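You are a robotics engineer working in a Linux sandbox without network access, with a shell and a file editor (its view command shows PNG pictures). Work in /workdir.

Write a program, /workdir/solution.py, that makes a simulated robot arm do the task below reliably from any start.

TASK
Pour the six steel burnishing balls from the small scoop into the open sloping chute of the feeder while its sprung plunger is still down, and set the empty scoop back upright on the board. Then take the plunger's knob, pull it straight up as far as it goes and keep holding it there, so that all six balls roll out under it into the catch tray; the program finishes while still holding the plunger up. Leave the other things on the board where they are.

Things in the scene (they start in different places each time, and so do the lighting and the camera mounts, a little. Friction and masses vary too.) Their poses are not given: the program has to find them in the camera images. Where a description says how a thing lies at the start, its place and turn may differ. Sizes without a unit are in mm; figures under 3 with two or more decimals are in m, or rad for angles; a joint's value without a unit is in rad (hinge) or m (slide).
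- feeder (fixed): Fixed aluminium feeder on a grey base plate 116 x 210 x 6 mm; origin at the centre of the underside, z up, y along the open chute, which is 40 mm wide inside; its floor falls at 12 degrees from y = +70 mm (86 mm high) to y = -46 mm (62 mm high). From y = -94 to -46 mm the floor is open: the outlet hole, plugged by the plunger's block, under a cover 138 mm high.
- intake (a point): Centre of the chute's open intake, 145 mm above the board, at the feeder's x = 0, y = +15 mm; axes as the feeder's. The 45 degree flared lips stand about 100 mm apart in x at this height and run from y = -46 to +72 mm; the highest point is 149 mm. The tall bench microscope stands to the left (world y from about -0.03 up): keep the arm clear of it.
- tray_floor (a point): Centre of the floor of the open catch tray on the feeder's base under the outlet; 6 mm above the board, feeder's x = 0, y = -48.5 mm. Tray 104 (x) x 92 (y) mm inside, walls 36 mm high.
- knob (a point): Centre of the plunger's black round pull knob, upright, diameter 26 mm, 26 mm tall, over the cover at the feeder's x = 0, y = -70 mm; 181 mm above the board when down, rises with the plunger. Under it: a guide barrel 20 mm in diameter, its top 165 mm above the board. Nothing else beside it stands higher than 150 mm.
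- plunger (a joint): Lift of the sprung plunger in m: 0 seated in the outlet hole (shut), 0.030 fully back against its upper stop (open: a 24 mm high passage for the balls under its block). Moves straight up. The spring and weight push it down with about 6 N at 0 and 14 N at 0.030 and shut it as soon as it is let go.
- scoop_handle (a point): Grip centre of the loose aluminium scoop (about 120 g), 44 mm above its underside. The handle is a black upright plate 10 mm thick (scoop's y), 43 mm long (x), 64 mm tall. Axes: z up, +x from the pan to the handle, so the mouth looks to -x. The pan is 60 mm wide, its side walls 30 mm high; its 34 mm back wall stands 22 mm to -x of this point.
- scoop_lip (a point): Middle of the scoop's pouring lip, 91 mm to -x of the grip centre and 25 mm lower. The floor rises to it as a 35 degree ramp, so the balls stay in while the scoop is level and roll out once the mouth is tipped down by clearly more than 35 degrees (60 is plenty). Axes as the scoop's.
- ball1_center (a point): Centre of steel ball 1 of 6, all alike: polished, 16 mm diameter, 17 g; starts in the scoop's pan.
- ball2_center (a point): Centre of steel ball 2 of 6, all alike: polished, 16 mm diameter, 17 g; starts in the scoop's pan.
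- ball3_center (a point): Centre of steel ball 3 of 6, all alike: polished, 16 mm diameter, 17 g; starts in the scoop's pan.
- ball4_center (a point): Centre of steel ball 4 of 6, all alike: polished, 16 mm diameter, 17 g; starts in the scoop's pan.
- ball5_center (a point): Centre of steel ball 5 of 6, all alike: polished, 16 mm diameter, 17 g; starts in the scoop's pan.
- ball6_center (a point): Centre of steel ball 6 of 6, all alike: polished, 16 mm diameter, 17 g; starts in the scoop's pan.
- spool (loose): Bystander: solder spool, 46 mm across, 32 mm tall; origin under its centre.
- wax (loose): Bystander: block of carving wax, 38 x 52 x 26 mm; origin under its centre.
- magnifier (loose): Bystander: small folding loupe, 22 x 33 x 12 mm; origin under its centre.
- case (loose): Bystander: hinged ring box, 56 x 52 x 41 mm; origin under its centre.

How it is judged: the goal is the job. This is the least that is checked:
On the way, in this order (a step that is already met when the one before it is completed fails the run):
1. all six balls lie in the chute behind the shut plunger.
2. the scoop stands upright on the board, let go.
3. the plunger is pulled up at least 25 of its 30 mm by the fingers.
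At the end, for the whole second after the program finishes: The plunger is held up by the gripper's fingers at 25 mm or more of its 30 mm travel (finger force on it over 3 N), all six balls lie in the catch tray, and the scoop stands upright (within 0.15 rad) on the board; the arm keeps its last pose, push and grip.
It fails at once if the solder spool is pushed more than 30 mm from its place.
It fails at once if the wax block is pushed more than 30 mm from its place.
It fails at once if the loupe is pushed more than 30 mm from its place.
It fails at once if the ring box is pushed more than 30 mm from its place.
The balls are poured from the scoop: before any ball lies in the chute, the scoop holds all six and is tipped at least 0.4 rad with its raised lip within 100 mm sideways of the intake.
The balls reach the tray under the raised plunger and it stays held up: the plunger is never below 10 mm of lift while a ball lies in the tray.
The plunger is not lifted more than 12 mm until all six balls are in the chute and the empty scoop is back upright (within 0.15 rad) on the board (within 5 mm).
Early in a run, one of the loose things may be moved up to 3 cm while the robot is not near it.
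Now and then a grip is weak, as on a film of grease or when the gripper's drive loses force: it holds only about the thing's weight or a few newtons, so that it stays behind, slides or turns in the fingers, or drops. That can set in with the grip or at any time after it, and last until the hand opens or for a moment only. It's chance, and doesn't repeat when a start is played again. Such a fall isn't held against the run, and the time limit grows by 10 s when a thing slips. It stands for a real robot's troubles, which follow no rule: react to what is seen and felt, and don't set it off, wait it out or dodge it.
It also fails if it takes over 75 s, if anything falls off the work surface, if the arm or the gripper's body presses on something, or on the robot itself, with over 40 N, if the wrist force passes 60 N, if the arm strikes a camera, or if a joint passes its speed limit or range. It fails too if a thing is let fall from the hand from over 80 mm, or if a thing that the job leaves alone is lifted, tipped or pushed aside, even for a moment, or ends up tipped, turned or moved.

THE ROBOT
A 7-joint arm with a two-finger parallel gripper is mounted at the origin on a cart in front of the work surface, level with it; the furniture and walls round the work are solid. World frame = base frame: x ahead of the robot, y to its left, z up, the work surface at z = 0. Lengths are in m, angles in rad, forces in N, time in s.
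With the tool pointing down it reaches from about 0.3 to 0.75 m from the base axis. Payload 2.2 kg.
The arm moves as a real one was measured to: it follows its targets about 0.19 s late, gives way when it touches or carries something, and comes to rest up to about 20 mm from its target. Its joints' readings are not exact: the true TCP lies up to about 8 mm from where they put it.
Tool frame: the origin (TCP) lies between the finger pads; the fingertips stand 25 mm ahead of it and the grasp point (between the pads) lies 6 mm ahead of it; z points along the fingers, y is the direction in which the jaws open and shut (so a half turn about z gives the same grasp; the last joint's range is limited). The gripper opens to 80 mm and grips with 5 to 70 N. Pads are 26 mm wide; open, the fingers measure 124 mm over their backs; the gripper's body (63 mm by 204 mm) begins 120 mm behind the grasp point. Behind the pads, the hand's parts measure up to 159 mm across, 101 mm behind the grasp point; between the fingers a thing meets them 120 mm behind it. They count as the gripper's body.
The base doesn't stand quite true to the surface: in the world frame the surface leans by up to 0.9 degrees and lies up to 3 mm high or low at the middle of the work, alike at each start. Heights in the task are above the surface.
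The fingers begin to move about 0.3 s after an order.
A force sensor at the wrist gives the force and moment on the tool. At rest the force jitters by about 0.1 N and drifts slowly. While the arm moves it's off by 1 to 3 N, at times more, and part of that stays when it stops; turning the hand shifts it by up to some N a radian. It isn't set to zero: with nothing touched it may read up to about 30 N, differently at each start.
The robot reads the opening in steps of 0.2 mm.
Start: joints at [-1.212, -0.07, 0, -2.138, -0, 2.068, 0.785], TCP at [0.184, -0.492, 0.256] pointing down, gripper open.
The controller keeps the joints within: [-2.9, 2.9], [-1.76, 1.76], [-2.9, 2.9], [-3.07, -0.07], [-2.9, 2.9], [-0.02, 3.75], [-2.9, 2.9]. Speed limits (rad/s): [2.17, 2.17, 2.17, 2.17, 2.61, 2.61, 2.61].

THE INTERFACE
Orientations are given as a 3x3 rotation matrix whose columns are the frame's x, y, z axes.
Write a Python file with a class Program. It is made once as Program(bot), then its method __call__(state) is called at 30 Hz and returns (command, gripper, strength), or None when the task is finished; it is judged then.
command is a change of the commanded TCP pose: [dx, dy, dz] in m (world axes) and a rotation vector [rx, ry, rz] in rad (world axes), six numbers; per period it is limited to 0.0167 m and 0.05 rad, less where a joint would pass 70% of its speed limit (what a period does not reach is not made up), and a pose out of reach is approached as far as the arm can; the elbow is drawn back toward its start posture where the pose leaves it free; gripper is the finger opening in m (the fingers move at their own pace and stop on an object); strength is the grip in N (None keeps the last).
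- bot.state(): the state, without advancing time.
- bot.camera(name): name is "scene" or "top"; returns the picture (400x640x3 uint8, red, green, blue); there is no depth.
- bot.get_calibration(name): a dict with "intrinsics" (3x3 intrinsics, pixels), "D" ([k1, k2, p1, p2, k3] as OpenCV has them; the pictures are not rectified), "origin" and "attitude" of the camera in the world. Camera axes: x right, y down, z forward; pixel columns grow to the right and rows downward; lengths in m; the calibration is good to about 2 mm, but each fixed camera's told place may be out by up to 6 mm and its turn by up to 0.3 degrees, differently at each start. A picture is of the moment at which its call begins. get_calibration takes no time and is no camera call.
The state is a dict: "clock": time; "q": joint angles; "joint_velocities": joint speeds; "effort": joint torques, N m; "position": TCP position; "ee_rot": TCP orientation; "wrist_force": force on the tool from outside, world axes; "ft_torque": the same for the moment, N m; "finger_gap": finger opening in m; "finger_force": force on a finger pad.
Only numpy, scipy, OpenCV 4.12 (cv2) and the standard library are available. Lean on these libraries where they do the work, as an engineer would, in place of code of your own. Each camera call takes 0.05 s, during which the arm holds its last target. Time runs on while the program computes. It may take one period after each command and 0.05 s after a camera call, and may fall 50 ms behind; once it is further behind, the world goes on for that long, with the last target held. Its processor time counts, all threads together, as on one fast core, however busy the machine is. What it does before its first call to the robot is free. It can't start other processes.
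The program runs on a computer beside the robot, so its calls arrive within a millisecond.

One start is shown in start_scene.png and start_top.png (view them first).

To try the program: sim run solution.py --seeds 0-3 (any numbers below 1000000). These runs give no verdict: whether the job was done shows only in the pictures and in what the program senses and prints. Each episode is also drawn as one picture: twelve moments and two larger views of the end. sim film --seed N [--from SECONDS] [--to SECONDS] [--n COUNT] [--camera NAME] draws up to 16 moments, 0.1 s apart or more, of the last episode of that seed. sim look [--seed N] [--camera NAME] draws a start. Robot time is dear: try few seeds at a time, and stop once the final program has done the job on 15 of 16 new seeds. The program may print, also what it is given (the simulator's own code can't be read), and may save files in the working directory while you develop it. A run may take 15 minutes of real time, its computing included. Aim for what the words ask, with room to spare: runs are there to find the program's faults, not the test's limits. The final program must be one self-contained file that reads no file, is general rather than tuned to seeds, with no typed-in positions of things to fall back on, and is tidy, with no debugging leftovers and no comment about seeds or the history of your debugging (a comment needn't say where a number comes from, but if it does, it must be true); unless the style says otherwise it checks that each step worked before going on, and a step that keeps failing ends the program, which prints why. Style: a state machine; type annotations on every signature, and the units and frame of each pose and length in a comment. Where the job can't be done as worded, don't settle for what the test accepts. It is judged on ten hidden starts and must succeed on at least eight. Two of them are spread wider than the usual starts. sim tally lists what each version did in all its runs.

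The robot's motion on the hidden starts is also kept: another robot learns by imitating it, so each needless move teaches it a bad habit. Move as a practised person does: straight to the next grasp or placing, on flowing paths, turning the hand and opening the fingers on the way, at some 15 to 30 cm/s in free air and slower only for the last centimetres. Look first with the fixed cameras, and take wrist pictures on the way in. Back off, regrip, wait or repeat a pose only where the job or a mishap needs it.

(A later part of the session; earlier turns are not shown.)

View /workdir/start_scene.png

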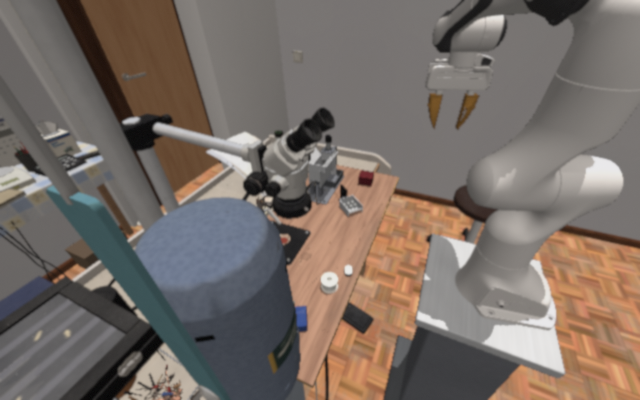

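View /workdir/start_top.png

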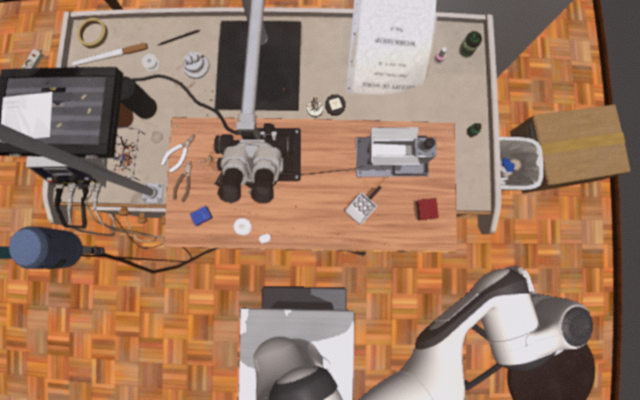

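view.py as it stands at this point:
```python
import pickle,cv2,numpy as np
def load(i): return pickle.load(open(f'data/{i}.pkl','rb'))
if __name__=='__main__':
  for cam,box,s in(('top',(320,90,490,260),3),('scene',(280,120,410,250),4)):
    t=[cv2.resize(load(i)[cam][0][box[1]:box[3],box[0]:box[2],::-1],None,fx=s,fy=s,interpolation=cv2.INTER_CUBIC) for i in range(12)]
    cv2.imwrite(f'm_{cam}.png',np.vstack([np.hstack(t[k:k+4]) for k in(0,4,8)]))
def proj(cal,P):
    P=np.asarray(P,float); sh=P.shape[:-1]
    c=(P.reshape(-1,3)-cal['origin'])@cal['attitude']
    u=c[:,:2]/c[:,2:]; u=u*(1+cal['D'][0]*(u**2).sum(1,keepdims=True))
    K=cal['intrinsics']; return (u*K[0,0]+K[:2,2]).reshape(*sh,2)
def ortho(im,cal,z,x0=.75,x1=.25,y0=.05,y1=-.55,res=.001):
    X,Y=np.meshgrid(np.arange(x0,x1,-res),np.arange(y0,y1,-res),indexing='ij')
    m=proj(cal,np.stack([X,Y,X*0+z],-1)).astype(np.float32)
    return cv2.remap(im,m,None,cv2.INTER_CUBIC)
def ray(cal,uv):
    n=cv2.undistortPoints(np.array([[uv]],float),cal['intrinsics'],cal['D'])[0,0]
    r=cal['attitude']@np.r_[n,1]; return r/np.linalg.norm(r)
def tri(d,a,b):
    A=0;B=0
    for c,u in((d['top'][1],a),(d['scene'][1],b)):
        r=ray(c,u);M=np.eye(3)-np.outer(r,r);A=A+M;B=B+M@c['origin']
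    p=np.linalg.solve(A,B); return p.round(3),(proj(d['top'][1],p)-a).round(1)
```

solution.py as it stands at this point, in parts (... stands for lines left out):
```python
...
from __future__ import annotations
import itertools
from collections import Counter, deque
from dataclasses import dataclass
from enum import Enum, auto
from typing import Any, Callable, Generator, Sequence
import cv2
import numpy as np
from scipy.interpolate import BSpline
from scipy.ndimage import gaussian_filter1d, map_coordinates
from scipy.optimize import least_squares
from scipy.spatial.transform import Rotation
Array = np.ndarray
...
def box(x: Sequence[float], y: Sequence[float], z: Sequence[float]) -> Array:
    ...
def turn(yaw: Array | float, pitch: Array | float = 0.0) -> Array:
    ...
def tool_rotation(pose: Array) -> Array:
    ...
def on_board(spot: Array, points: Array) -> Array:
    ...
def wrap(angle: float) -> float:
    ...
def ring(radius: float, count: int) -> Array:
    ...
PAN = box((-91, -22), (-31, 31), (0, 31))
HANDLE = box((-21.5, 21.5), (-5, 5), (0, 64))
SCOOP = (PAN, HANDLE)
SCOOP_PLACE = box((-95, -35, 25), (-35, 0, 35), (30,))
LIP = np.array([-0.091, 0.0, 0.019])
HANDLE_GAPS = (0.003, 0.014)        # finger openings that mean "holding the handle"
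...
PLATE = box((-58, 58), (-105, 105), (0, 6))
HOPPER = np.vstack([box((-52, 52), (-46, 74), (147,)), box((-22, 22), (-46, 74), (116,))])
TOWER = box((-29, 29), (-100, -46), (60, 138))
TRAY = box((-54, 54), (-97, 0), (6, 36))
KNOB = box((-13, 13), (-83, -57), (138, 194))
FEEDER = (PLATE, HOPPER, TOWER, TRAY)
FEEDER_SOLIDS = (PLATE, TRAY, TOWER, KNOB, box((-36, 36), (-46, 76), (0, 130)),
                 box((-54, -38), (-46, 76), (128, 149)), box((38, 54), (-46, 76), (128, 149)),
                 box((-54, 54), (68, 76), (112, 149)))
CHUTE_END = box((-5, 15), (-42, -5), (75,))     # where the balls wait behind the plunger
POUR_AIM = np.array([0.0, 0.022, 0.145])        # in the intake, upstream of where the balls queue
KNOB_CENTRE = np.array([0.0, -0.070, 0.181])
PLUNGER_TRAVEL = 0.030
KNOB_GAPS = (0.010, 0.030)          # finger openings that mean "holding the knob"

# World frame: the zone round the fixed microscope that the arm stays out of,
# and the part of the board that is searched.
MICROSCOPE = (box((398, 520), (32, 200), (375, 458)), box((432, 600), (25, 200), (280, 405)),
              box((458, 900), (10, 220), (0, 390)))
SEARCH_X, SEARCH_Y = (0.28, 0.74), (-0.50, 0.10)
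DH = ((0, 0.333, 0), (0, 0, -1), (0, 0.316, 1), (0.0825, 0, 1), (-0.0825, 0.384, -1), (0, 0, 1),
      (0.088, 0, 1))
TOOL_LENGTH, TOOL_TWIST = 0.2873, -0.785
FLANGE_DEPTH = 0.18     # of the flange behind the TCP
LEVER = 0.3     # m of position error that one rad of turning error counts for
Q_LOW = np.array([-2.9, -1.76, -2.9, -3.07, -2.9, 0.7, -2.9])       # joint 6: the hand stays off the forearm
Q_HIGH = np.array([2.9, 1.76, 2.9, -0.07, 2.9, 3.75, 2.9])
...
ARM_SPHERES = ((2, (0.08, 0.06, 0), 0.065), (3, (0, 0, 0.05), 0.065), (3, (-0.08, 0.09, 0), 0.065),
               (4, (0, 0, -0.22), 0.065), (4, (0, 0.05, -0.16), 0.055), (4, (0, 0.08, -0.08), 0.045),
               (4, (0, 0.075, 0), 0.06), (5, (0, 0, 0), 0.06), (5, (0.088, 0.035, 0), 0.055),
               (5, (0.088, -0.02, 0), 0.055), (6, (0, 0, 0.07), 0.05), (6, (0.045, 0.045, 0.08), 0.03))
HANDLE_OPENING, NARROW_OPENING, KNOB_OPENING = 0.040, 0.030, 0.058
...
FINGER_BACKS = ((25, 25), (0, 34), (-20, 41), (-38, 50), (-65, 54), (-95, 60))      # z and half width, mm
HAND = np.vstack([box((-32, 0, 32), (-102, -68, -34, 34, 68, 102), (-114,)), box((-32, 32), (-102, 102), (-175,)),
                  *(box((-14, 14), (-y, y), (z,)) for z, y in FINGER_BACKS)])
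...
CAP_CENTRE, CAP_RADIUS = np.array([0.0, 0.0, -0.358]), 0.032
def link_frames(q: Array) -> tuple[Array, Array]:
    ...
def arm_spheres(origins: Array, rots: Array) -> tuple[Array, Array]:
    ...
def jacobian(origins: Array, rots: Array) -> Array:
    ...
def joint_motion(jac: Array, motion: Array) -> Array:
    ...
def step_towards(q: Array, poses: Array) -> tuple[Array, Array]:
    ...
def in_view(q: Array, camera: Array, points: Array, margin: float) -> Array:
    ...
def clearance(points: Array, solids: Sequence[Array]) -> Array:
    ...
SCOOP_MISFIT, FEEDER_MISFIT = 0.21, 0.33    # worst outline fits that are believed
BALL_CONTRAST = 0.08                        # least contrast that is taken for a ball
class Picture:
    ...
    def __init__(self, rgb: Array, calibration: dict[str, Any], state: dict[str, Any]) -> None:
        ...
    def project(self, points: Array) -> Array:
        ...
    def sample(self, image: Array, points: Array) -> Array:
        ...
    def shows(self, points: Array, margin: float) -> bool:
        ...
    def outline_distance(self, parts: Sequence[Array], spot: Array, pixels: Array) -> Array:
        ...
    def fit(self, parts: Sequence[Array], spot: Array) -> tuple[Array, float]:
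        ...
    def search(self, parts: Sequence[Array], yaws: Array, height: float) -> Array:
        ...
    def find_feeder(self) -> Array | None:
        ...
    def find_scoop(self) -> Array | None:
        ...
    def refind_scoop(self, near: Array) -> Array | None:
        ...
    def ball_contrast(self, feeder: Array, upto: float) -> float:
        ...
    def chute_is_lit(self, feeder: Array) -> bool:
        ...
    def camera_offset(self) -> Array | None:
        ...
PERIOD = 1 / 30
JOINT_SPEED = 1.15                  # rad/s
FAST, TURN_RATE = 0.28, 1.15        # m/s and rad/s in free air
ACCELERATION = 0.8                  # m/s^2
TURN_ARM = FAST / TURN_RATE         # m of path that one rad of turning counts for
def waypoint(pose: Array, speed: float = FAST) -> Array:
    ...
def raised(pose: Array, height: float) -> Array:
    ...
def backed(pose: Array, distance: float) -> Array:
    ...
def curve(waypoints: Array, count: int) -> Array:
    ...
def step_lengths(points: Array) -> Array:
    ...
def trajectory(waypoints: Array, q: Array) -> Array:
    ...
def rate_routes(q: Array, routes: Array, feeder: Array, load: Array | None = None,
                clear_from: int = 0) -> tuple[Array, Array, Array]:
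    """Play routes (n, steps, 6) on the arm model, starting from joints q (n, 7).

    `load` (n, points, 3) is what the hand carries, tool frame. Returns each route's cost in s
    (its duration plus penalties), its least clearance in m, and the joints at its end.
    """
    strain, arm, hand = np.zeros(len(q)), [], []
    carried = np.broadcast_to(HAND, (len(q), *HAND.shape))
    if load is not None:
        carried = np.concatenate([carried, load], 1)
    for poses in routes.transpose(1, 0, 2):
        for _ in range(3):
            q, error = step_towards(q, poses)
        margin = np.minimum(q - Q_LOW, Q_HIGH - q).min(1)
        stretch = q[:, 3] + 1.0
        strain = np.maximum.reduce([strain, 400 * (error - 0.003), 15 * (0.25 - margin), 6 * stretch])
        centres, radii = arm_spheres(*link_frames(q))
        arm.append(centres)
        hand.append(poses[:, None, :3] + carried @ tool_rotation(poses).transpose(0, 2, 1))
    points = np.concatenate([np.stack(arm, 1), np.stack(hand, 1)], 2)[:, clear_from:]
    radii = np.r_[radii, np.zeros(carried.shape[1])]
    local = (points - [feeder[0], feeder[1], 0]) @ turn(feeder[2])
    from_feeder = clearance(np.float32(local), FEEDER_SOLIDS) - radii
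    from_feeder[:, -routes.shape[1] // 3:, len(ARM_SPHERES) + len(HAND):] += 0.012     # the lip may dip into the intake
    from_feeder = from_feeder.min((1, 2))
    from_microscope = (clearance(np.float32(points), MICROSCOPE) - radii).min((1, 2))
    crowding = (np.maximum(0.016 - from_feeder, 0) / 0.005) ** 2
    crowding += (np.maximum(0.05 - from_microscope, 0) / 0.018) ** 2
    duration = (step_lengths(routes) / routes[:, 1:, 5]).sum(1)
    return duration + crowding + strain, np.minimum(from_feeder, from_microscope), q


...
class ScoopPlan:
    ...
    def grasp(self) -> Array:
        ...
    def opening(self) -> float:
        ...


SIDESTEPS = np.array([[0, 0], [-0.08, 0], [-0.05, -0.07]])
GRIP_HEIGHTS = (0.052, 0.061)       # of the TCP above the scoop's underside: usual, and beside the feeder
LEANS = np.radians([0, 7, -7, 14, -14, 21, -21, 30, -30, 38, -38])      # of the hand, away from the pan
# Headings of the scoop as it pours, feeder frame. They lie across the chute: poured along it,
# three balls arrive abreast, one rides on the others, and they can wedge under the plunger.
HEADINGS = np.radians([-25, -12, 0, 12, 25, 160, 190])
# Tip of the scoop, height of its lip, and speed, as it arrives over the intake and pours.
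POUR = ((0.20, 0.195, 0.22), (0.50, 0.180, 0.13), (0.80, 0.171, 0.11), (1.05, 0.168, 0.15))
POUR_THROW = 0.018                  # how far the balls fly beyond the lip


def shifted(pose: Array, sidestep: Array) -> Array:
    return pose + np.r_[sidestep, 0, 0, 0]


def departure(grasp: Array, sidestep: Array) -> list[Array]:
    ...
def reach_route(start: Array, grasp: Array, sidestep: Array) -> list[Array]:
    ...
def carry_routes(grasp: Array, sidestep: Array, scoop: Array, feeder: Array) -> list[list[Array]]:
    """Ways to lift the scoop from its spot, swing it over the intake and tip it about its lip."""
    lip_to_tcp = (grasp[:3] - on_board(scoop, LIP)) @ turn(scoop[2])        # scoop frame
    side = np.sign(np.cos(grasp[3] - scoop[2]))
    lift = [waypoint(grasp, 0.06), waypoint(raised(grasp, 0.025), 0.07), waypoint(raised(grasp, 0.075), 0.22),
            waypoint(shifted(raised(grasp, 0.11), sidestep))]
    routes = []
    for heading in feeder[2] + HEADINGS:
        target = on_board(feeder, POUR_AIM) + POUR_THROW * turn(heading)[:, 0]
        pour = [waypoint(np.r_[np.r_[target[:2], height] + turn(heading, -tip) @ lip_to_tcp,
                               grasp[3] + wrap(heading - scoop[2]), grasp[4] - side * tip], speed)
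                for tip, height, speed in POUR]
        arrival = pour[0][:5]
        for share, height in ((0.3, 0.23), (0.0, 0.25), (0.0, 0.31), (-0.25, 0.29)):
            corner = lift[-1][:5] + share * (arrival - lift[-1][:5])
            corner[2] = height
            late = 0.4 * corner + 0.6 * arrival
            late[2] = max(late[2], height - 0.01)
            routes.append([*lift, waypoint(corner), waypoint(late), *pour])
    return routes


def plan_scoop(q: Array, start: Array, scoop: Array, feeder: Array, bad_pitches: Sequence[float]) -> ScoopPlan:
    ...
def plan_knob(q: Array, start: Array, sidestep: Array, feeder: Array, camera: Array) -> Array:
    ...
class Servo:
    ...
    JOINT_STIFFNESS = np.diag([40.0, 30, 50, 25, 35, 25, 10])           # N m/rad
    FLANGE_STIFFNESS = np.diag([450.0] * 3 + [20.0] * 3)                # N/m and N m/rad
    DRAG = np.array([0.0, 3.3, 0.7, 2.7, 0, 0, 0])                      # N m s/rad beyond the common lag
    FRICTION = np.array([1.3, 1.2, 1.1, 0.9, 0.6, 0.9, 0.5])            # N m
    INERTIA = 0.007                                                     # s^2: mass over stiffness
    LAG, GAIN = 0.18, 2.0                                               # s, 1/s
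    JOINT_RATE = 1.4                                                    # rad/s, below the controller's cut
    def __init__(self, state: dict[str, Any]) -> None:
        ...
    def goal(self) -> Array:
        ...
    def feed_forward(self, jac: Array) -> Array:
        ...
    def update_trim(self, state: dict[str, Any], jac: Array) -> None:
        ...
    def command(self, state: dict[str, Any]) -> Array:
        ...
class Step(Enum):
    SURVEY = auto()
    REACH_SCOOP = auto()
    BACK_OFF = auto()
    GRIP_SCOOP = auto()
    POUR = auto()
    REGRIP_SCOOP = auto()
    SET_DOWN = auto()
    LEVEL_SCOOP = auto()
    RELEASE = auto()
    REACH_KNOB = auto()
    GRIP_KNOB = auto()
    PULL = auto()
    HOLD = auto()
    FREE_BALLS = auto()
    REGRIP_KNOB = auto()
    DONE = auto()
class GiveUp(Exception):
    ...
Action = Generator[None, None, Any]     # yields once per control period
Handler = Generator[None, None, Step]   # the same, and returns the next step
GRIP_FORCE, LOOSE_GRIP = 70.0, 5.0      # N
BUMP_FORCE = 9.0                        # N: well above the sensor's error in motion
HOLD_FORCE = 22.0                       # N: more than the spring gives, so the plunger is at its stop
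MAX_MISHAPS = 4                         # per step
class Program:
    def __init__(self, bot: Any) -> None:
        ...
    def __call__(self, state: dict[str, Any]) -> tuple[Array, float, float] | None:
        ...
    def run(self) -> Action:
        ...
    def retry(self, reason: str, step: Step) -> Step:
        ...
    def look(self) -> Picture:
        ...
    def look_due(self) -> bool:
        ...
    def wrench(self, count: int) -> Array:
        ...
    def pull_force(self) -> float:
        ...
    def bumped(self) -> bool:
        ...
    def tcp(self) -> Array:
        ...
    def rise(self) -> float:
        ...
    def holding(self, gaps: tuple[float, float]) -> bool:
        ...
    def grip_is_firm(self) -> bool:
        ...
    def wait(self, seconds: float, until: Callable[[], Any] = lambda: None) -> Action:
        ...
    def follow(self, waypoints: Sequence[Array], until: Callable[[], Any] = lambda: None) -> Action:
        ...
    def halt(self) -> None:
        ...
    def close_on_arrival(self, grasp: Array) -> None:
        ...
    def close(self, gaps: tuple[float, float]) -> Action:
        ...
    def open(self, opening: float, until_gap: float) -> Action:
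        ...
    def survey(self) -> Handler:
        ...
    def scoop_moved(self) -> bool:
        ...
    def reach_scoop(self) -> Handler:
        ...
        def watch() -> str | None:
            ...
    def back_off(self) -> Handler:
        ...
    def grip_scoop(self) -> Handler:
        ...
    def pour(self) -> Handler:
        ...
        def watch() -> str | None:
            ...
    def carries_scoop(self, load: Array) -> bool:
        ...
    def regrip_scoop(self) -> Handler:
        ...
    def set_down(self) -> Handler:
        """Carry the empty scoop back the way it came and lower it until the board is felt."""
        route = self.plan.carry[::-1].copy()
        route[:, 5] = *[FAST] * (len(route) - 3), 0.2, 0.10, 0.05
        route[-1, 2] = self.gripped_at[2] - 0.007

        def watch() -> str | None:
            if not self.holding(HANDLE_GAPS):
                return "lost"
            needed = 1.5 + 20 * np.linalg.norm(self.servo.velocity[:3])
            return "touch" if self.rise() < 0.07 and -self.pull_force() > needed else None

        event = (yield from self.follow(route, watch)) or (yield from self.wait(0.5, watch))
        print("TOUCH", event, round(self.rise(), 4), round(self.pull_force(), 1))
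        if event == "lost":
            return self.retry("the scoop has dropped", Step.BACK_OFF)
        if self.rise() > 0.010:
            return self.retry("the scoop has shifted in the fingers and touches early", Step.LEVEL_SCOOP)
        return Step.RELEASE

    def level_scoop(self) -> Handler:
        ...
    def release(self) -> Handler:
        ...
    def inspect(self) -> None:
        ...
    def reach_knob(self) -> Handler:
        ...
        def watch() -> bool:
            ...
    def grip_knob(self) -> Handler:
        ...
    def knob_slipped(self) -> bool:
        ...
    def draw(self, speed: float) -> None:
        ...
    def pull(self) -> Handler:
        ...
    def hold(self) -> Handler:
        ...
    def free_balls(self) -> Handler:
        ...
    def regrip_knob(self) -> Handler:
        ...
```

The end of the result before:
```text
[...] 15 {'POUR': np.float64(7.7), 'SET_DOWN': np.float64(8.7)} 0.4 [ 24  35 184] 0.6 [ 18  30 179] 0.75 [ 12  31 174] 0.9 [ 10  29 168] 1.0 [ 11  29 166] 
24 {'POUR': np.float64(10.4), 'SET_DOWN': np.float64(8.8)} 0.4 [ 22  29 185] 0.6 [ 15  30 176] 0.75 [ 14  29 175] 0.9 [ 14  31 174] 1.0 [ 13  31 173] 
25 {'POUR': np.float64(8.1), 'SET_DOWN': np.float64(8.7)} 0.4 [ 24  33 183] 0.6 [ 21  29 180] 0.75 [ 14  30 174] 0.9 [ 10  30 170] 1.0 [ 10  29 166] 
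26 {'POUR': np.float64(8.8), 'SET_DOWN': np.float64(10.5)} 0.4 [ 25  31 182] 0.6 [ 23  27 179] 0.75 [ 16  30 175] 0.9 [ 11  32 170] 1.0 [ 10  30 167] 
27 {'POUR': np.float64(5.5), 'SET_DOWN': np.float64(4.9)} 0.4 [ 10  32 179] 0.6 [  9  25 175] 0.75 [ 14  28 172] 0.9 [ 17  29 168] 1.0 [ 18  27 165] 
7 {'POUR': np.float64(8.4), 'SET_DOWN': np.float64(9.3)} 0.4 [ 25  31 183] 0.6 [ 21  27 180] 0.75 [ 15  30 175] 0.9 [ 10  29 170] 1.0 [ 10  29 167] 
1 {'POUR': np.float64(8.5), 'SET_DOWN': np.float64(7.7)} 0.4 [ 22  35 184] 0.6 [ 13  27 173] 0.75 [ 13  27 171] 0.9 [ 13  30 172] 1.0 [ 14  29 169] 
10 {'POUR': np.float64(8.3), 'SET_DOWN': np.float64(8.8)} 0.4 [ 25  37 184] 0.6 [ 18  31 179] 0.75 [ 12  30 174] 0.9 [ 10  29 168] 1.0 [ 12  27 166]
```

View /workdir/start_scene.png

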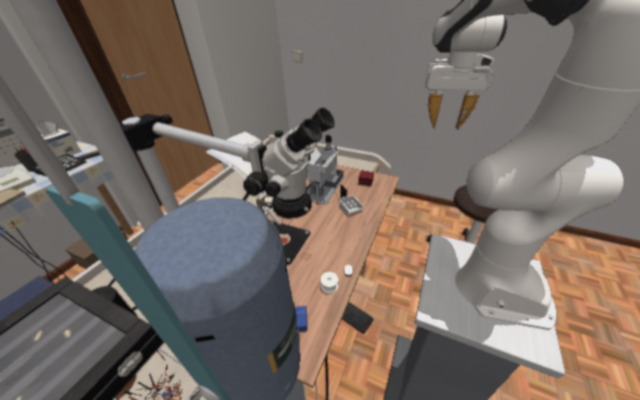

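```bash
cd /workdir && cat > fz.py <<'E'
import pickle,sys
from solution import *
t=[]
for f in (19,15,24,25):
    d=pickle.load(open(f'runs/{f}.pkl','rb'));x=[x for x in d['pics'] if x[0]=='top'][0];p=Picture(*x[1:4])
    c=p.project(on_board(d['feeder'],np.array([0,0,.1]))).astype(int);S=7
    im=cv2.resize(x[1][c[1]-45:c[1]+45,c[0]-60:c[0]+60,::-1],None,fx=S,fy=S,interpolation=cv2.INTER_CUBIC)
    for q in p.project(on_board(d['feeder'],np.vstack([box((-50,50),(-46,72),(147,)),box((-20,20),(72,),(116,147))]))):
        cv2.circle(im,tuple(((q-c+[60.5,45.5])*S).astype(int)),3,(0,0,255),-1)
    t.append(im);print(x[2]['origin'],d['feeder'])
cv2.imwrite('a.png',np.vstack([np.hstack(t[:2]),np.hstack(t[2:])]))
E
python3 fz.py
```

View /workdir/a.png

```text
[ 0.32035877 -0.06289308  1.45415524] [ 0.54570787 -0.19611066 -0.17327586]
[ 0.31872463 -0.06917915  1.42523911] [ 0.60609169 -0.27479364 -0.18531205]
[ 0.33736221 -0.05345578  1.43373382] [ 0.57400807 -0.16124083  0.00169586]
[ 0.32073073 -0.04208386  1.44887883] [ 0.6036513  -0.24888847 -0.05515714]
```

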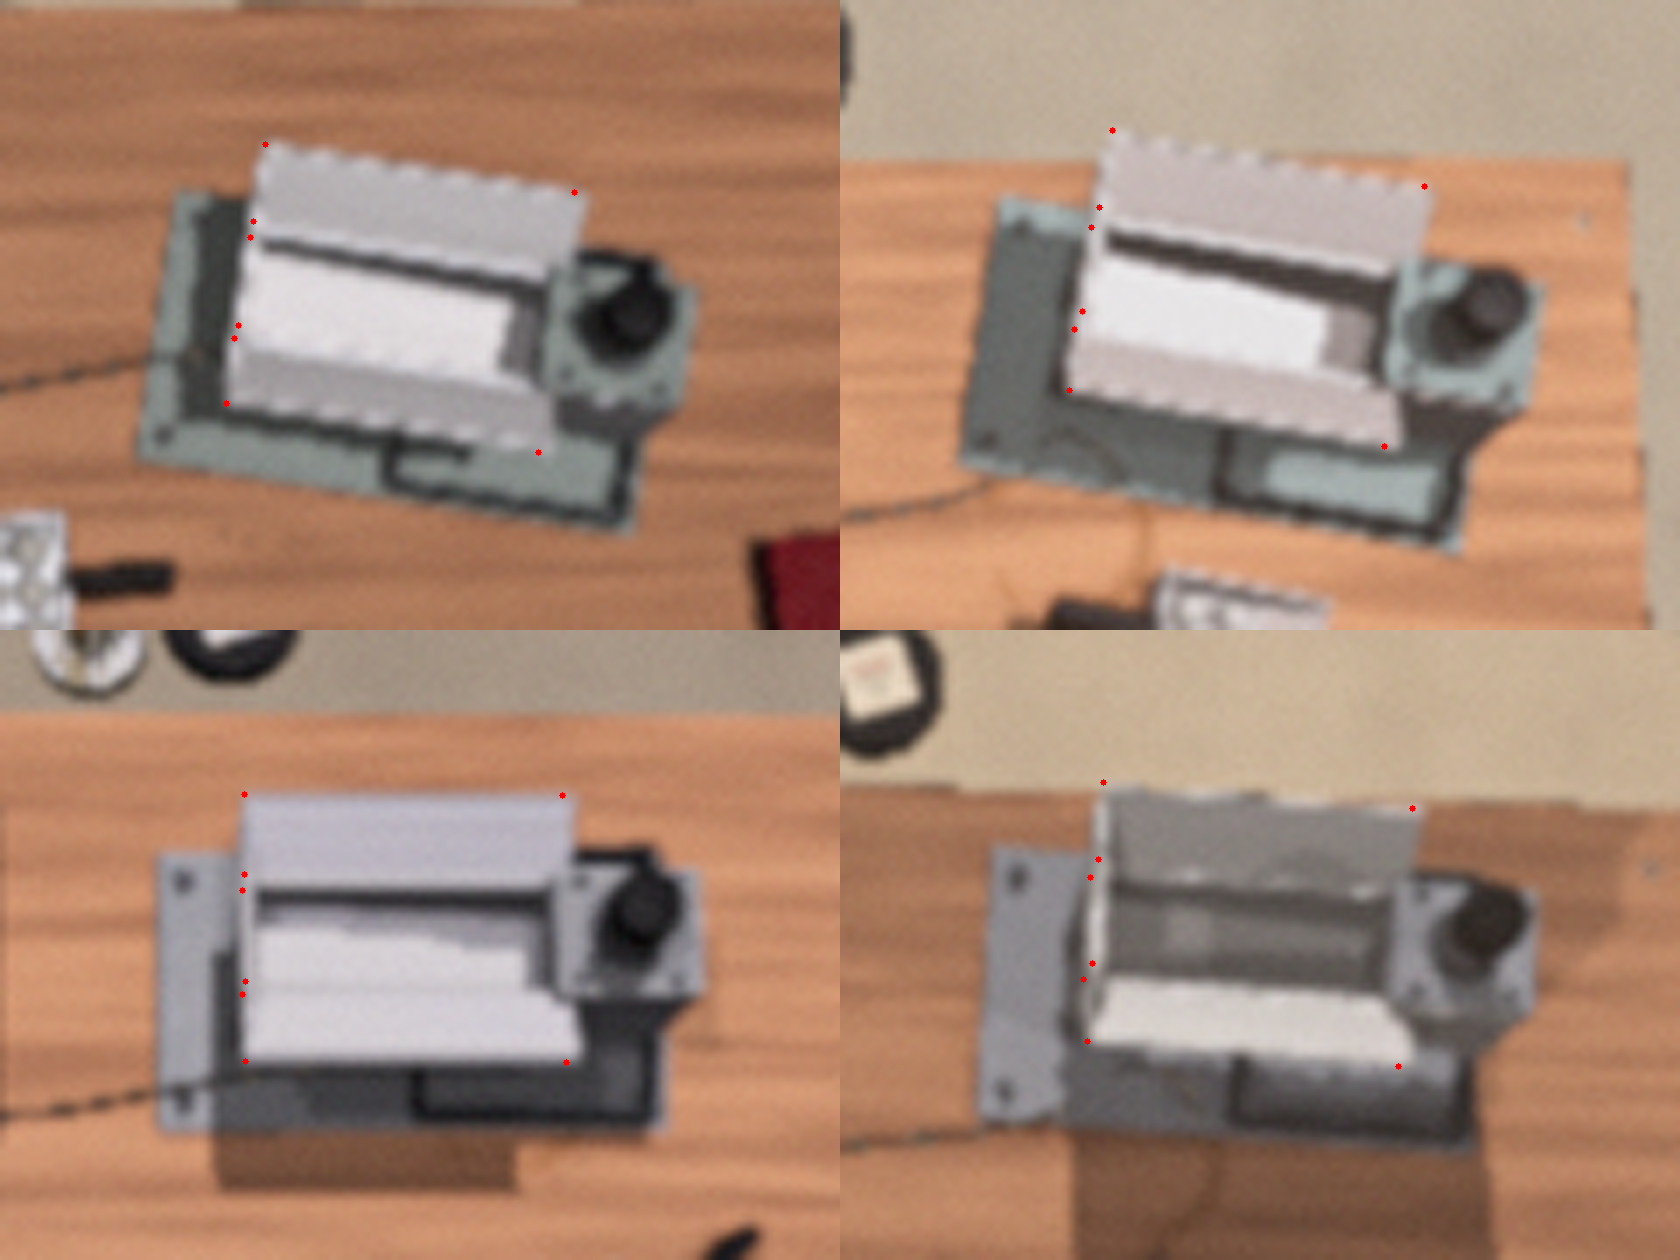

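```bash
cd /workdir && cp solution.py v2.py && cat tplan.py && python3 tplan.py > /tmp/old.txt; python3 - <<'E'
s=open('solution.py').read()
def rep(a,b):
    global s
    assert s.count(a)==1,a
    s=s.replace(a,b)
rep("POUR_AIM = np.array([0.0, 0.022, 0.145])        # in the intake, upstream of where the balls queue",
    "POUR_AIM = np.array([0.0, 0.022, 0.145])        # for the lip: in the intake, upstream of where the balls queue")
rep("HEADINGS = np.radians([-25, -12, 0, 12, 25, 160, 190])","HEADINGS = np.radians([-25, -12, 0, 10, 20, 165, 190])")
rep("""# Tip of the scoop, height of its lip, and speed, as it arrives over the intake and pours.
POUR = ((0.20, 0.195, 0.22), (0.50, 0.180, 0.13), (0.80, 0.171, 0.11), (1.05, 0.168, 0.15))
POUR_THROW = 0.018                  # how far the balls fly beyond the lip
""","""# Tip of the scoop (rad), height of its lip (m) and speed (m/s) as it arrives over the intake and pours.
# The lip sinks to the rim's height before the balls leave it, which keeps their fall short.
POUR = ((0.20, 0.192, 0.22), (0.50, 0.166, 0.13), (0.76, 0.146, 0.11), (1.05, 0.144, 0.15))
""")
rep("""    for heading in feeder[2] + HEADINGS:
        target = on_board(feeder, POUR_AIM) + POUR_THROW * turn(heading)[:, 0]
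""","""    for slant in HEADINGS:
        heading = feeder[2] + slant
        target = on_board(feeder, POUR_AIM - [0, 0.018 * max(np.sin(slant), 0), 0])     # pan clear of the end wall
""")
rep("""        route[-1, 2] = self.gripped_at[2] - 0.007
""","""        route[1:len(POUR) - 1, 2] += 0.015      # the lip leaves the intake at once
        route[-1, 2] = self.gripped_at[2] - 0.007
""")
open('solution.py','w').write(s)
E
python3 tplan.py > /tmp/new.txt; cat /tmp/old.txt /tmp/new.txt
```

```text
from solution import *
from view import load
import time,sys
for i in range(24):
    d=load(i);t=time.time();p=Picture(*d['top'],d['st']);f=p.find_feeder();s=p.find_scoop();t1=time.time()
    P=plan_scoop(d["st"]["q"],Servo(d["st"]).pose,s,f,[]);t2=time.time()
    c,g,q=rate_routes(d['st']['q'][None],curve(P.reach[None],14),f)
    c2,g2,q2=rate_routes(q,curve(P.carry[None],26),f)
    K=plan_knob(q[0],P.reach[-1,:5],P.sidestep,f,p.calibration["origin"]);t3=time.time()
    c3,g3,q3=rate_routes(q,curve(K[None],18)[:,:-4],f)
    D=np.degrees
    print(i,P.sidestep,'yaw %.0f lean %.0f swing %.0f hd %.0f z %.2f'%(D(P.reach[-1,3]-P.reach[0,3]),D(P.reach[-1,4])*np.cos(P.reach[-1,3]-s[2]),D(P.carry[-1,3]-P.carry[0,3]),D(wrap(s[2]+P.carry[-1,3]-P.carry[0,3]-f[2])),P.carry[4,2]),'h %.3f clr %.0f'%(P.reach[-1,2],P.clearance*1e3),'cost',np.r_[c,c2,c3].round(1),'T',[round(len(trajectory(x,y))/30,1) for x,y in((P.reach,d["st"]["q"]),(P.carry,q[0]),(K,q[0]))],q2[0,3:].round(1),'knob %.0f %.0f %.0f'%(D(K[-1,3]-K[0,3]),D(K[-1,4]),g3[0]*1e3),np.round([t1-t,t2-t1,t3-t2],2))
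0 [0. 0.] yaw 26 lean 0 swing 57 hd 25 z 0.25 h 0.052 clr 19 cost [2.5 3.4 1.4] T [3.1, 4.2, 3.1] [-2.2  1.2  2.9 -1.2] knob -46 17 19 [0.12 0.23 0.07]
1 [0. 0.] yaw 8 lean -14 swing -83 hd 25 z 0.23 h 0.052 clr 20 cost [2.2 3.5 1.4] T [2.8, 4.3, 3.0] [-2.3  1.6  2.   1.6] knob -44 26 39 [0.11 0.2  0.06]
2 [0. 0.] yaw -72 lean -30 swing -23 hd 25 z 0.25 h 0.052 clr 18 cost [2.6 3.2 1.4] T [3.2, 4.1, 3.0] [-2.3  2.1  2.1  1.2] knob 7 26 18 [0.11 0.2  0.06]
3 [0. 0.] yaw 45 lean -21 swing -129 hd 25 z 0.23 h 0.052 clr 20 cost [2.2 4.2 1.9] T [2.8, 4.9, 3.6] [-2.1  1.7  2.   1.5] knob 84 -17 45 [0.11 0.2  0.06]
4 [0. 0.] yaw -34 lean 7 swing 81 hd -12 z 0.23 h 0.052 clr 16 cost [2.1 3.5 1.3] T [2.6, 4.2, 2.8] [-2.3 -0.2  3.4  0.8] knob -32 17 24 [0.11 0.2  0.07]
5 [0. 0.] yaw -31 lean 14 swing 99 hd -12 z 0.25 h 0.052 clr 14 cost [2.5 4.2 1.5] T [2.8, 5.2, 2.8] [-2.5  1.4  2.9 -0.7] knob -19 26 14 [0.1  0.2  0.06]
6 [0. 0.] yaw -22 lean 7 swing 77 hd -12 z 0.23 h 0.052 clr 20 cost [2.5 3.4 1.4] T [3.0, 4.2, 3.0] [-2.4 -0.1  3.4  0.7] knob -44 26 27 [0.11 0.2  0.06]
7 [0. 0.] yaw 82 lean 0 swing 6 hd 25 z 0.23 h 0.052 clr 20 cost [2.5 3.2 1.4] T [3.1, 3.9, 3.0] [-2.1  1.4  2.5 -1.3] knob 32 -17 32 [0.11 0.2  0.06]
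8 [0. 0.] yaw -49 lean 0 swing 125 hd 0 z 0.23 h 0.052 clr 20 cost [2.1 4.1 1.3] T [2.8, 5.4, 2.8] [-2.4  2.   2.6 -1.4] knob -1 26 44 [0.11 0.2  0.06]
9 [0. 0.] yaw 49 lean -21 swing -128 hd 25 z 0.25 h 0.052 clr 20 cost [2.6 4.5 1.8] T [3.2, 5.2, 3.5] [-2.1  1.7  2.1  1.5] knob 66 -26 43 [0.11 0.2  0.07]
10 [0. 0.] yaw 117 lean 0 swing -30 hd 25 z 0.23 h 0.052 clr 19 cost [2.8 3.3 1.2] T [3.5, 4.3, 2.8] [-2.3  1.8  2.6 -1.4] knob 13 -26 40 [0.12 0.21 0.07]
11 [0. 0.] yaw -30 lean 7 swing 88 hd 0 z 0.23 h 0.052 clr 22 cost [2.1 3.6 1.4] T [2.7, 4.7, 2.9] [-2.4  0.4  3.4  0.1] knob -36 26 43 [0.11 0.21 0.07]
12 [0. 0.] yaw 50 lean -30 swing 37 hd 25 z 0.31 h 0.052 clr 17 cost [2.2 7.  1.8] T [3.1, 5.1, 4.3] [-2.6  2.3  1.9 -2. ] knob -71 26 25 [0.11 0.21 0.07]
13 [0. 0.] yaw -61 lean -38 swing -31 hd 25 z 0.23 h 0.052 clr 20 cost [3.4 3.9 2.3] T [3.3, 4.0, 3.2] [-2.2  2.   1.9  1.2] knob -5 26 32 [0.11 0.2  0.07]
14 [0. 0.] yaw 52 lean -14 swing -133 hd 25 z 0.25 h 0.052 clr 20 cost [2.4 4.6 2. ] T [3.0, 5.3, 3.7] [-2.1  1.5  2.1  1.6] knob 93 -17 44 [0.11 0.21 0.07]
15 [0. 0.] yaw 148 lean 0 swing -64 hd 25 z 0.25 h 0.061 clr 8 cost [6.  6.1 3.9] T [4.0, 4.3, 2.8] [-2.2  1.6  2.6 -1.3] knob -18 -26 8 [0.11 0.2  0.07]
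16 [0. 0.] yaw -27 lean -30 swing -62 hd 25 z 0.31 h 0.052 clr 17 cost [2.3 3.7 1.2] T [2.9, 4.6, 2.8] [-2.4  2.1  1.9  1.2] knob -24 26 32 [0.11 0.2  0.06]
17 [0. 0.] yaw -14 lean 0 swing 80 hd 0 z 0.23 h 0.052 clr 17 cost [2.5 3.5 1.4] T [3.1, 4.8, 3.0] [-2.3  2.   2.7 -1.4] knob -37 17 23 [0.12 0.2  0.07]
18 [0. 0.] yaw 26 lean -30 swing -121 hd 25 z 0.23 h 0.052 clr 14 cost [2.7 4.1 1.7] T [3.3, 4.9, 3.3] [-2.2  2.   2.   1.3] knob -76 26 41 [0.11 0.21 0.07]
19 [-0.05 -0.07] yaw -18 lean 14 swing 52 hd -25 z 0.23 h 0.061 clr -2 cost [16.3 17.  15. ] T [3.2, 4.3, 3.1] [-2.5 -0.9  3.1  2. ] knob -33 26 1 [0.11 0.21 0.07]
20 [0. 0.] yaw 157 lean -7 swing -62 hd 25 z 0.25 h 0.052 clr 10 cost [5.1 5.1 2.9] T [4.1, 4.2, 2.8] [-2.3  1.7  2.3 -1.5] knob -28 -26 10 [0.12 0.21 0.07]
21 [-0.05 -0.07] yaw 74 lean 38 swing 4 hd -170 z 0.25 h 0.052 clr 15 cost [2.8 3.1 1.6] T [3.6, 4.3, 3.8] [-1.1 -0.1  1.4  0.2] knob 41 -26 42 [0.11 0.21 0.07]
22 [0. 0.] yaw -72 lean -38 swing -10 hd 25 z 0.23 h 0.052 clr 20 cost [2.4 3.6 1.5] T [3.0, 4.0, 3.1] [-2.4  2.   1.8  1.1] knob 21 26 44 [0.11 0.21 0.07]
23 [0. 0.] yaw -53 lean -38 swing -35 hd 25 z 0.25 h 0.052 clr 19 cost [2.5 6.3 1.3] T [3.0, 4.1, 2.9] [-2.5  2.2  1.8  1.1] knob 18 26 39 [0.11 0.21 0.06]
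0 [0. 0.] yaw 26 lean -14 swing 52 hd 20 z 0.25 h 0.052 clr 15 cost [2.5 3.3 1.4] T [3.1, 4.2, 3.4] [-2.3  0.9  3.4 -1.4] knob -46 17 39 [0.11 0.22 0.07]
1 [0. 0.] yaw 8 lean -21 swing -88 hd 20 z 0.23 h 0.052 clr 15 cost [2.2 3.6 1.4] T [2.8, 4.3, 2.9] [-2.3  1.7  1.9  1.4] knob -44 26 35 [0.11 0.2  0.06]
2 [0. 0.] yaw -72 lean -30 swing -28 hd 20 z 0.25 h 0.052 clr 15 cost [2.6 3.2 1.4] T [3.2, 4.2, 3.0] [-2.3  2.2  2.   1.1] knob 7 26 18 [0.11 0.2  0.06]
3 [0. 0.] yaw 45 lean -21 swing -134 hd 20 z 0.23 h 0.052 clr 15 cost [2.2 4.3 1.9] T [2.8, 5.0, 3.6] [-2.2  1.8  2.   1.4] knob 84 -17 45 [0.11 0.2  0.06]
4 [0. 0.] yaw -34 lean 14 swing 81 hd -12 z 0.23 h 0.052 clr 15 cost [2.  3.6 1.3] T [2.6, 4.3, 2.9] [-2.4 -0.1  3.3  0.8] knob -32 17 27 [0.11 0.2  0.06]
5 [0. 0.] yaw -31 lean 30 swing 99 hd -12 z 0.25 h 0.052 clr 15 cost [2.2 4.  1.3] T [2.7, 4.8, 2.8] [-2.4  0.6  2.7 -0. ] knob -19 26 18 [0.1  0.2  0.06]
6 [0. 0.] yaw -22 lean 14 swing 77 hd -12 z 0.23 h 0.052 clr 15 cost [2.4 3.4 1.4] T [3.0, 4.2, 2.9] [-2.4 -0.   3.3  0.6] knob -44 26 25 [0.11 0.2  0.07]
7 [0. 0.] yaw 82 lean 0 swing 1 hd 20 z 0.23 h 0.052 clr 15 cost [2.5 3.1 1.4] T [3.1, 3.9, 3.0] [-2.2  1.5  2.6 -1.4] knob 32 -17 32 [0.11 0.2  0.06]
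8 [0. 0.] yaw -49 lean 0 swing 125 hd 0 z 0.23 h 0.052 clr 15 cost [2.1 4.1 1.3] T [2.8, 5.4, 2.8] [-2.4  2.   2.6 -1.5] knob -1 26 44 [0.11 0.2  0.06]
9 [0. 0.] yaw 49 lean -21 swing -133 hd 20 z 0.25 h 0.052 clr 15 cost [2.6 4.6 1.8] T [3.2, 5.3, 3.5] [-2.2  1.8  2.1  1.4] knob 66 -26 43 [0.11 0.2  0.06]
10 [0. 0.] yaw 117 lean 0 swing -35 hd 20 z 0.31 h 0.052 clr 15 cost [2.8 3.6 1.2] T [3.5, 4.7, 2.8] [-2.4  1.9  2.6 -1.5] knob 13 -26 40 [0.11 0.2  0.06]
11 [0. 0.] yaw -30 lean -7 swing 108 hd 20 z 0.23 h 0.052 clr 15 cost [2.2 3.9 1.4] T [2.8, 4.7, 3.0] [-2.4  0.6  3.5 -1. ] knob -6 17 44 [0.11 0.2  0.06]
12 [0. 0.] yaw 50 lean -30 swing 32 hd 20 z 0.31 h 0.052 clr 15 cost [2.2 5.5 1.8] T [3.1, 5.2, 4.3] [-2.7  2.4  1.9 -2.1] knob -71 26 25 [0.11 0.2  0.06]
13 [0. 0.] yaw -61 lean -38 swing -36 hd 20 z 0.23 h 0.052 clr 15 cost [3.4 3.9 2.3] T [3.3, 4.0, 3.2] [-2.2  2.1  1.9  1.1] knob -5 26 32 [0.1  0.2  0.06]
14 [0. 0.] yaw 52 lean -21 swing -138 hd 20 z 0.25 h 0.052 clr 15 cost [2.4 4.6 1.8] T [3.0, 5.4, 3.6] [-2.2  1.7  2.   1.4] knob 78 -17 45 [0.11 0.2  0.06]
15 [0. 0.] yaw 148 lean 0 swing -69 hd 20 z 0.25 h 0.061 clr 8 cost [6.  6.2 3.9] T [4.0, 4.5, 2.8] [-2.2  1.7  2.6 -1.4] knob -18 -26 8 [0.11 0.2  0.06]
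16 [0. 0.] yaw -27 lean -30 swing -67 hd 20 z 0.31 h 0.052 clr 5 cost [2.3 3.7 1.2] T [2.9, 4.7, 2.8] [-2.5  2.2  1.9  1.1] knob -24 26 32 [0.11 0.2  0.06]
17 [0. 0.] yaw -14 lean 0 swing 80 hd 0 z 0.23 h 0.052 clr 15 cost [2.5 3.5 1.4] T [3.1, 4.7, 3.0] [-2.4  2.   2.7 -1.5] knob -37 17 23 [0.12 0.2  0.07]
18 [0. 0.] yaw 26 lean -30 swing -126 hd 20 z 0.23 h 0.052 clr 15 cost [2.7 4.1 1.7] T [3.3, 5.0, 3.3] [-2.2  2.1  2.   1.2] knob -76 26 41 [0.11 0.2  0.06]
19 [-0.05 -0.07] yaw -18 lean 14 swing 65 hd -12 z 0.23 h 0.061 clr -2 cost [16.3 18.7 15. ] T [3.2, 4.2, 3.1] [-2.7  0.1  3.3  0.8] knob -33 26 1 [0.11 0.2  0.07]
20 [0. 0.] yaw 157 lean -7 swing -67 hd 20 z 0.25 h 0.052 clr 10 cost [5.1 5.2 2.9] T [4.1, 4.3, 2.8] [-2.3  1.8  2.3 -1.6] knob -28 -26 10 [0.11 0.2  0.06]
21 [-0.05 -0.07] yaw 74 lean 38 swing 4 hd -170 z 0.25 h 0.052 clr 15 cost [2.8 3.1 1.6] T [3.6, 4.3, 3.8] [-1.1 -0.1  1.4  0.2] knob 41 -26 42 [0.11 0.2  0.06]
22 [0. 0.] yaw -72 lean -30 swing -15 hd 20 z 0.23 h 0.052 clr 15 cost [2.4 3.3 1.4] T [3.0, 4.1, 3.0] [-2.4  2.1  1.9  1.1] knob 21 26 44 [0.11 0.2  0.07]
23 [0. 0.] yaw -53 lean -38 swing -40 hd 20 z 0.23 h 0.052 clr 15 cost [2.5 4.5 1.3] T [3.0, 3.9, 2.9] [-2.6  2.3  1.7  1. ] knob 18 26 39 [0.11 0.2  0.07]
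```

```bash
cd /workdir && cat > dense.py <<'E'
from solution import *
from view import load
import sys
RIM=[box((47,54),(-46,76),(0,149)),box((-54,-47),(-46,76),(0,149)),box((-54,54),(69,76),(0,149)),box((36,54),(-46,76),(0,135)),box((-54,-36),(-46,76),(0,135)),TOWER,KNOB]
pts=np.vstack([box(np.arange(-91,-21,3),np.linspace(-31,31,7),(0,31)),box(np.arange(-22,23,4),(-5,5),(0,))])
for i in range(24):
    d=load(i);p=Picture(*d['top'],d['st']);f=p.find_feeder();s=p.find_scoop()
    P=plan_scoop(d["st"]["q"],Servo(d["st"]).pose,s,f,[])
    loc=(on_board(s,pts)-P.grasp[:3])@tool_rotation(P.grasp)
    C=curve(P.carry,100)
    w=(C[:,None,:3]+loc@tool_rotation(C).transpose(0,2,1)-np.r_[f[:2],0])@turn(f[2])
    c=clearance(w,RIM).min(1);k=np.argmin(c)
    _,g,q=rate_routes(d['st']['q'][None],curve(P.reach[None],14),f)
    _,g2,_=rate_routes(q,curve(P.carry[None],40),f)
    print(i,'load',round(c[k]*1e3),'at',k,(w[k,clearance(w[k],RIM).argmin()]*1e3).round(),'end',round(c[70:].min()*1e3),'arm',g.round(3),g2.round(3))
E
python3 dense.py
```

```text
0 load 7 at 91 [ 43.  -2. 155.] end 7 arm [0.039] [0.034]
1 load 7 at 91 [ 43.  -2. 155.] end 7 arm [0.035] [0.035]
2 load 7 at 91 [ 43.  -2. 155.] end 7 arm [0.018] [0.018]
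3 load 7 at 91 [ 43.  -2. 155.] end 7 arm [0.08] [0.044]
4 load 9 at 91 [ 40.  45. 155.] end 9 arm [0.027] [0.022]
5 load 9 at 91 [ 40.  45. 155.] end 9 arm [0.018] [0.018]
6 load 9 at 91 [ 40.  45. 155.] end 9 arm [0.025] [0.025]
7 load 7 at 91 [ 43.  -2. 155.] end 7 arm [0.032] [0.032]
8 load 13 at 90 [ 39.  22. 159.] end 13 arm [0.061] [0.027]
9 load 7 at 91 [ 43.  -2. 155.] end 7 arm [0.048] [0.044]
10 load 7 at 91 [ 43.  -2. 155.] end 7 arm [0.04] [0.04]
11 load 7 at 91 [ 43.  -2. 155.] end 7 arm [0.053] [0.048]
12 load 7 at 91 [ 43.  -2. 155.] end 7 arm [0.025] [0.024]
13 load 7 at 91 [ 43.  -2. 155.] end 7 arm [0.032] [0.028]
14 load 7 at 91 [ 43.  -2. 155.] end 7 arm [0.075] [0.044]
15 load 7 at 91 [ 43.  -1. 155.] end 7 arm [0.008] [0.008]
16 load 6 at 63 [ -0. -57. 200.] end 7 arm [0.032] [0.032]
17 load 13 at 90 [ 39.  32. 159.] end 13 arm [0.023] [0.023]
18 load 7 at 91 [ 43.  -2. 155.] end 7 arm [0.061] [0.037]
19 load 9 at 91 [ 40.  45. 155.] end 9 arm [0.001] [0.001]
20 load 7 at 91 [ 43.  -2. 155.] end 7 arm [0.01] [0.01]
21 load 10 at 91 [-41.  46. 157.] end 10 arm [0.068] [0.057]
22 load 7 at 91 [ 43.  -2. 155.] end 7 arm [0.086] [0.037]
23 load 7 at 91 [ 43.  -2. 155.] end 7 arm [0.039] [0.028]
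```

```bash
cd /workdir && python3 - <<'E'
s=open('solution.py').read()
def rep(a,b):
    global s
    assert s.count(a)==1,a
    s=s.replace(a,b)
rep("POUR = ((0.20, 0.192, 0.22), (0.50, 0.166, 0.13), (0.76, 0.146, 0.11), (1.05, 0.144, 0.15))",
    "POUR = ((0.20, 0.202, 0.22), (0.50, 0.168, 0.13), (0.76, 0.148, 0.11), (1.05, 0.145, 0.15))")
rep("""        target = on_board(feeder, POUR_AIM - [0, 0.018 * max(np.sin(slant), 0), 0])     # pan clear of the end wall
""","""        clear_of_walls = [-0.006 * np.cos(slant), -0.018 * max(np.sin(slant), 0), 0]    # m, feeder frame
        target = on_board(feeder, POUR_AIM + clear_of_walls)
""")
rep("-routes.shape[1] // 3:","-routes.shape[1] // 5:")
open('solution.py','w').write(s)
E
python3 dense.py; python3 tplan.py | cut -c1-125
```

```text
0 load 13 at 91 [ 37.  -2. 157.] end 13 arm [0.019] [0.019]
1 load 13 at 91 [ 37.  -2. 157.] end 13 arm [0.039] [0.039]
2 load 13 at 91 [ 37.  -2. 157.] end 13 arm [0.018] [0.018]
3 load 13 at 91 [ 37.  -2. 157.] end 13 arm [0.08] [0.045]
4 load 15 at 91 [ 36.  45. 159.] end 15 arm [0.027] [0.026]
5 load 15 at 91 [ 36.  45. 159.] end 15 arm [0.014] [0.014]
6 load 15 at 91 [ 36.  45. 159.] end 15 arm [0.027] [0.027]
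7 load 13 at 91 [ 37.  -2. 157.] end 13 arm [0.032] [0.032]
8 load 16 at 96 [  9.  53. 134.] end 16 arm [0.061] [0.032]
9 load 13 at 91 [ 37.  -2. 157.] end 13 arm [0.048] [0.045]
10 load 13 at 91 [ 37.  -2. 157.] end 13 arm [0.04] [0.04]
11 load 13 at 91 [ 37.  -2. 157.] end 13 arm [0.052] [0.051]
12 load 13 at 91 [ 37.  -2. 157.] end 13 arm [0.025] [0.025]
13 load 13 at 91 [ 37.  -2. 157.] end 13 arm [0.032] [0.031]
14 load 13 at 91 [ 37.  -2. 157.] end 13 arm [0.075] [0.045]
15 load 12 at 91 [ 37.  -1. 157.] end 12 arm [0.008] [0.008]
16 load 10 at 64 [ -3. -50. 201.] end 13 arm [0.032] [0.032]
17 load 16 at 88 [ 10.  53. 144.] end 16 arm [0.023] [0.023]
18 load 13 at 91 [ 37.  -2. 157.] end 13 arm [0.061] [0.04]
19 load 15 at 91 [ 36.  45. 159.] end 15 arm [0.001] [0.001]
20 load 13 at 91 [ 37.  -2. 157.] end 13 arm [0.01] [0.01]
21 load 13 at 30 [-66.  82. 112.] end 15 arm [0.068] [0.056]
22 load 13 at 91 [ 37.  -2. 157.] end 13 arm [0.086] [0.04]
23 load 13 at 91 [ 37.  -2. 157.] end 13 arm [0.039] [0.028]
0 [0. 0.] yaw 26 lean 0 swing 52 hd 20 z 0.25 h 0.052 clr 16 cost [2.5 3.3 1.4] T [3.1, 4.4, 3.1] [-2.2  1.5  2.9 -1.4] knob 
1 [0. 0.] yaw 8 lean -14 swing -88 hd 20 z 0.23 h 0.052 clr 16 cost [2.2 3.6 1.4] T [2.8, 4.4, 3.0] [-2.3  1.6  2.   1.5] kno
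2 [0. 0.] yaw -72 lean -30 swing -28 hd 20 z 0.23 h 0.052 clr 15 cost [2.6 3.  1.4] T [3.2, 4.0, 3.0] [-2.4  2.2  2.   1.1] k
3 [0. 0.] yaw 45 lean -21 swing -134 hd 20 z 0.23 h 0.052 clr 16 cost [2.2 4.3 1.9] T [2.8, 5.0, 3.6] [-2.2  1.8  2.   1.4] k
4 [0. 0.] yaw -34 lean 14 swing 81 hd -12 z 0.23 h 0.052 clr 16 cost [2.  3.5 1.3] T [2.6, 4.3, 2.9] [-2.4 -0.   3.3  0.7] kn
5 [0. 0.] yaw -31 lean 14 swing 99 hd -12 z 0.25 h 0.052 clr 14 cost [2.5 4.2 1.5] T [2.8, 5.3, 2.8] [-2.5  1.5  2.9 -0.9] kn
6 [0. 0.] yaw -22 lean 7 swing 77 hd -12 z 0.23 h 0.052 clr 16 cost [2.5 3.7 1.4] T [3.0, 4.2, 3.0] [-2.5 -0.1  3.5  0.6] kno
7 [0. 0.] yaw 82 lean 0 swing 1 hd 20 z 0.23 h 0.052 clr 16 cost [2.5 3.1 1.4] T [3.1, 3.9, 3.0] [-2.2  1.5  2.5 -1.4] knob 3
8 [0. 0.] yaw -49 lean 0 swing 125 hd 0 z 0.23 h 0.052 clr 16 cost [2.1 4.1 1.3] T [2.8, 5.3, 2.8] [-2.4  2.   2.6 -1.5] knob
9 [0. 0.] yaw 49 lean -21 swing -133 hd 20 z 0.25 h 0.052 clr 16 cost [2.6 4.6 1.8] T [3.2, 5.3, 3.5] [-2.2  1.8  2.1  1.4] k
10 [0. 0.] yaw 117 lean 0 swing -35 hd 20 z 0.31 h 0.052 clr 16 cost [2.8 3.6 1.2] T [3.5, 4.7, 2.8] [-2.4  1.9  2.6 -1.5] kn
11 [0. 0.] yaw -30 lean 7 swing 108 hd 20 z 0.23 h 0.052 clr 16 cost [2.1 3.9 1.4] T [2.7, 5.1, 2.9] [-2.3  1.4  2.9 -1.2] kn
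12 [0. 0.] yaw 50 lean -30 swing 32 hd 20 z 0.31 h 0.052 clr 16 cost [2.2 5.4 1.8] T [3.1, 5.2, 4.3] [-2.7  2.4  1.9 -2.1] kn
13 [0. 0.] yaw -61 lean -38 swing -36 hd 20 z 0.23 h 0.052 clr 16 cost [3.4 3.9 2.3] T [3.3, 4.0, 3.2] [-2.3  2.1  1.8  1.1] 
14 [0. 0.] yaw 52 lean -21 swing -138 hd 20 z 0.25 h 0.052 clr 16 cost [2.4 4.6 1.8] T [3.0, 5.4, 3.6] [-2.2  1.7  2.   1.4] 
15 [0. 0.] yaw 148 lean 0 swing -69 hd 20 z 0.25 h 0.061 clr 8 cost [6.  6.2 3.9] T [4.0, 4.5, 2.8] [-2.3  1.7  2.6 -1.4] kno
16 [0. 0.] yaw -27 lean -30 swing -67 hd 20 z 0.31 h 0.052 clr 10 cost [2.3 3.7 1.2] T [2.9, 4.7, 2.8] [-2.5  2.2  1.9  1.1] 
17 [0. 0.] yaw -14 lean 0 swing 80 hd 0 z 0.23 h 0.052 clr 16 cost [2.5 3.5 1.4] T [3.1, 4.7, 3.0] [-2.4  2.   2.7 -1.5] knob
18 [0. 0.] yaw 26 lean -30 swing -126 hd 20 z 0.23 h 0.052 clr 16 cost [2.7 4.1 1.7] T [3.3, 5.0, 3.3] [-2.2  2.1  2.   1.2] 
19 [-0.05 -0.07] yaw -18 lean 14 swing 65 hd -12 z 0.23 h 0.061 clr -2 cost [16.3 19.3 15. ] T [3.2, 4.2, 3.1] [-2.7  0.2  3.
20 [0. 0.] yaw 157 lean -7 swing -67 hd 20 z 0.25 h 0.052 clr 10 cost [5.1 5.2 2.9] T [4.1, 4.3, 2.8] [-2.4  1.8  2.3 -1.6] k
21 [-0.05 -0.07] yaw 74 lean 38 swing 4 hd -170 z 0.25 h 0.052 clr 15 cost [2.8 3.1 1.6] T [3.6, 4.3, 3.8] [-1.  -0.1  1.4  0
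22 [0. 0.] yaw -72 lean -30 swing -15 hd 20 z 0.23 h 0.052 clr 16 cost [2.4 3.2 1.4] T [3.0, 4.1, 3.0] [-2.5  2.1  1.9  1.2] 
23 [0. 0.] yaw -53 lean -38 swing -40 hd 20 z 0.23 h 0.052 clr 16 cost [2.5 4.5 1.3] T [3.0, 3.9, 2.9] [-2.6  2.3  1.7  1. ]
```

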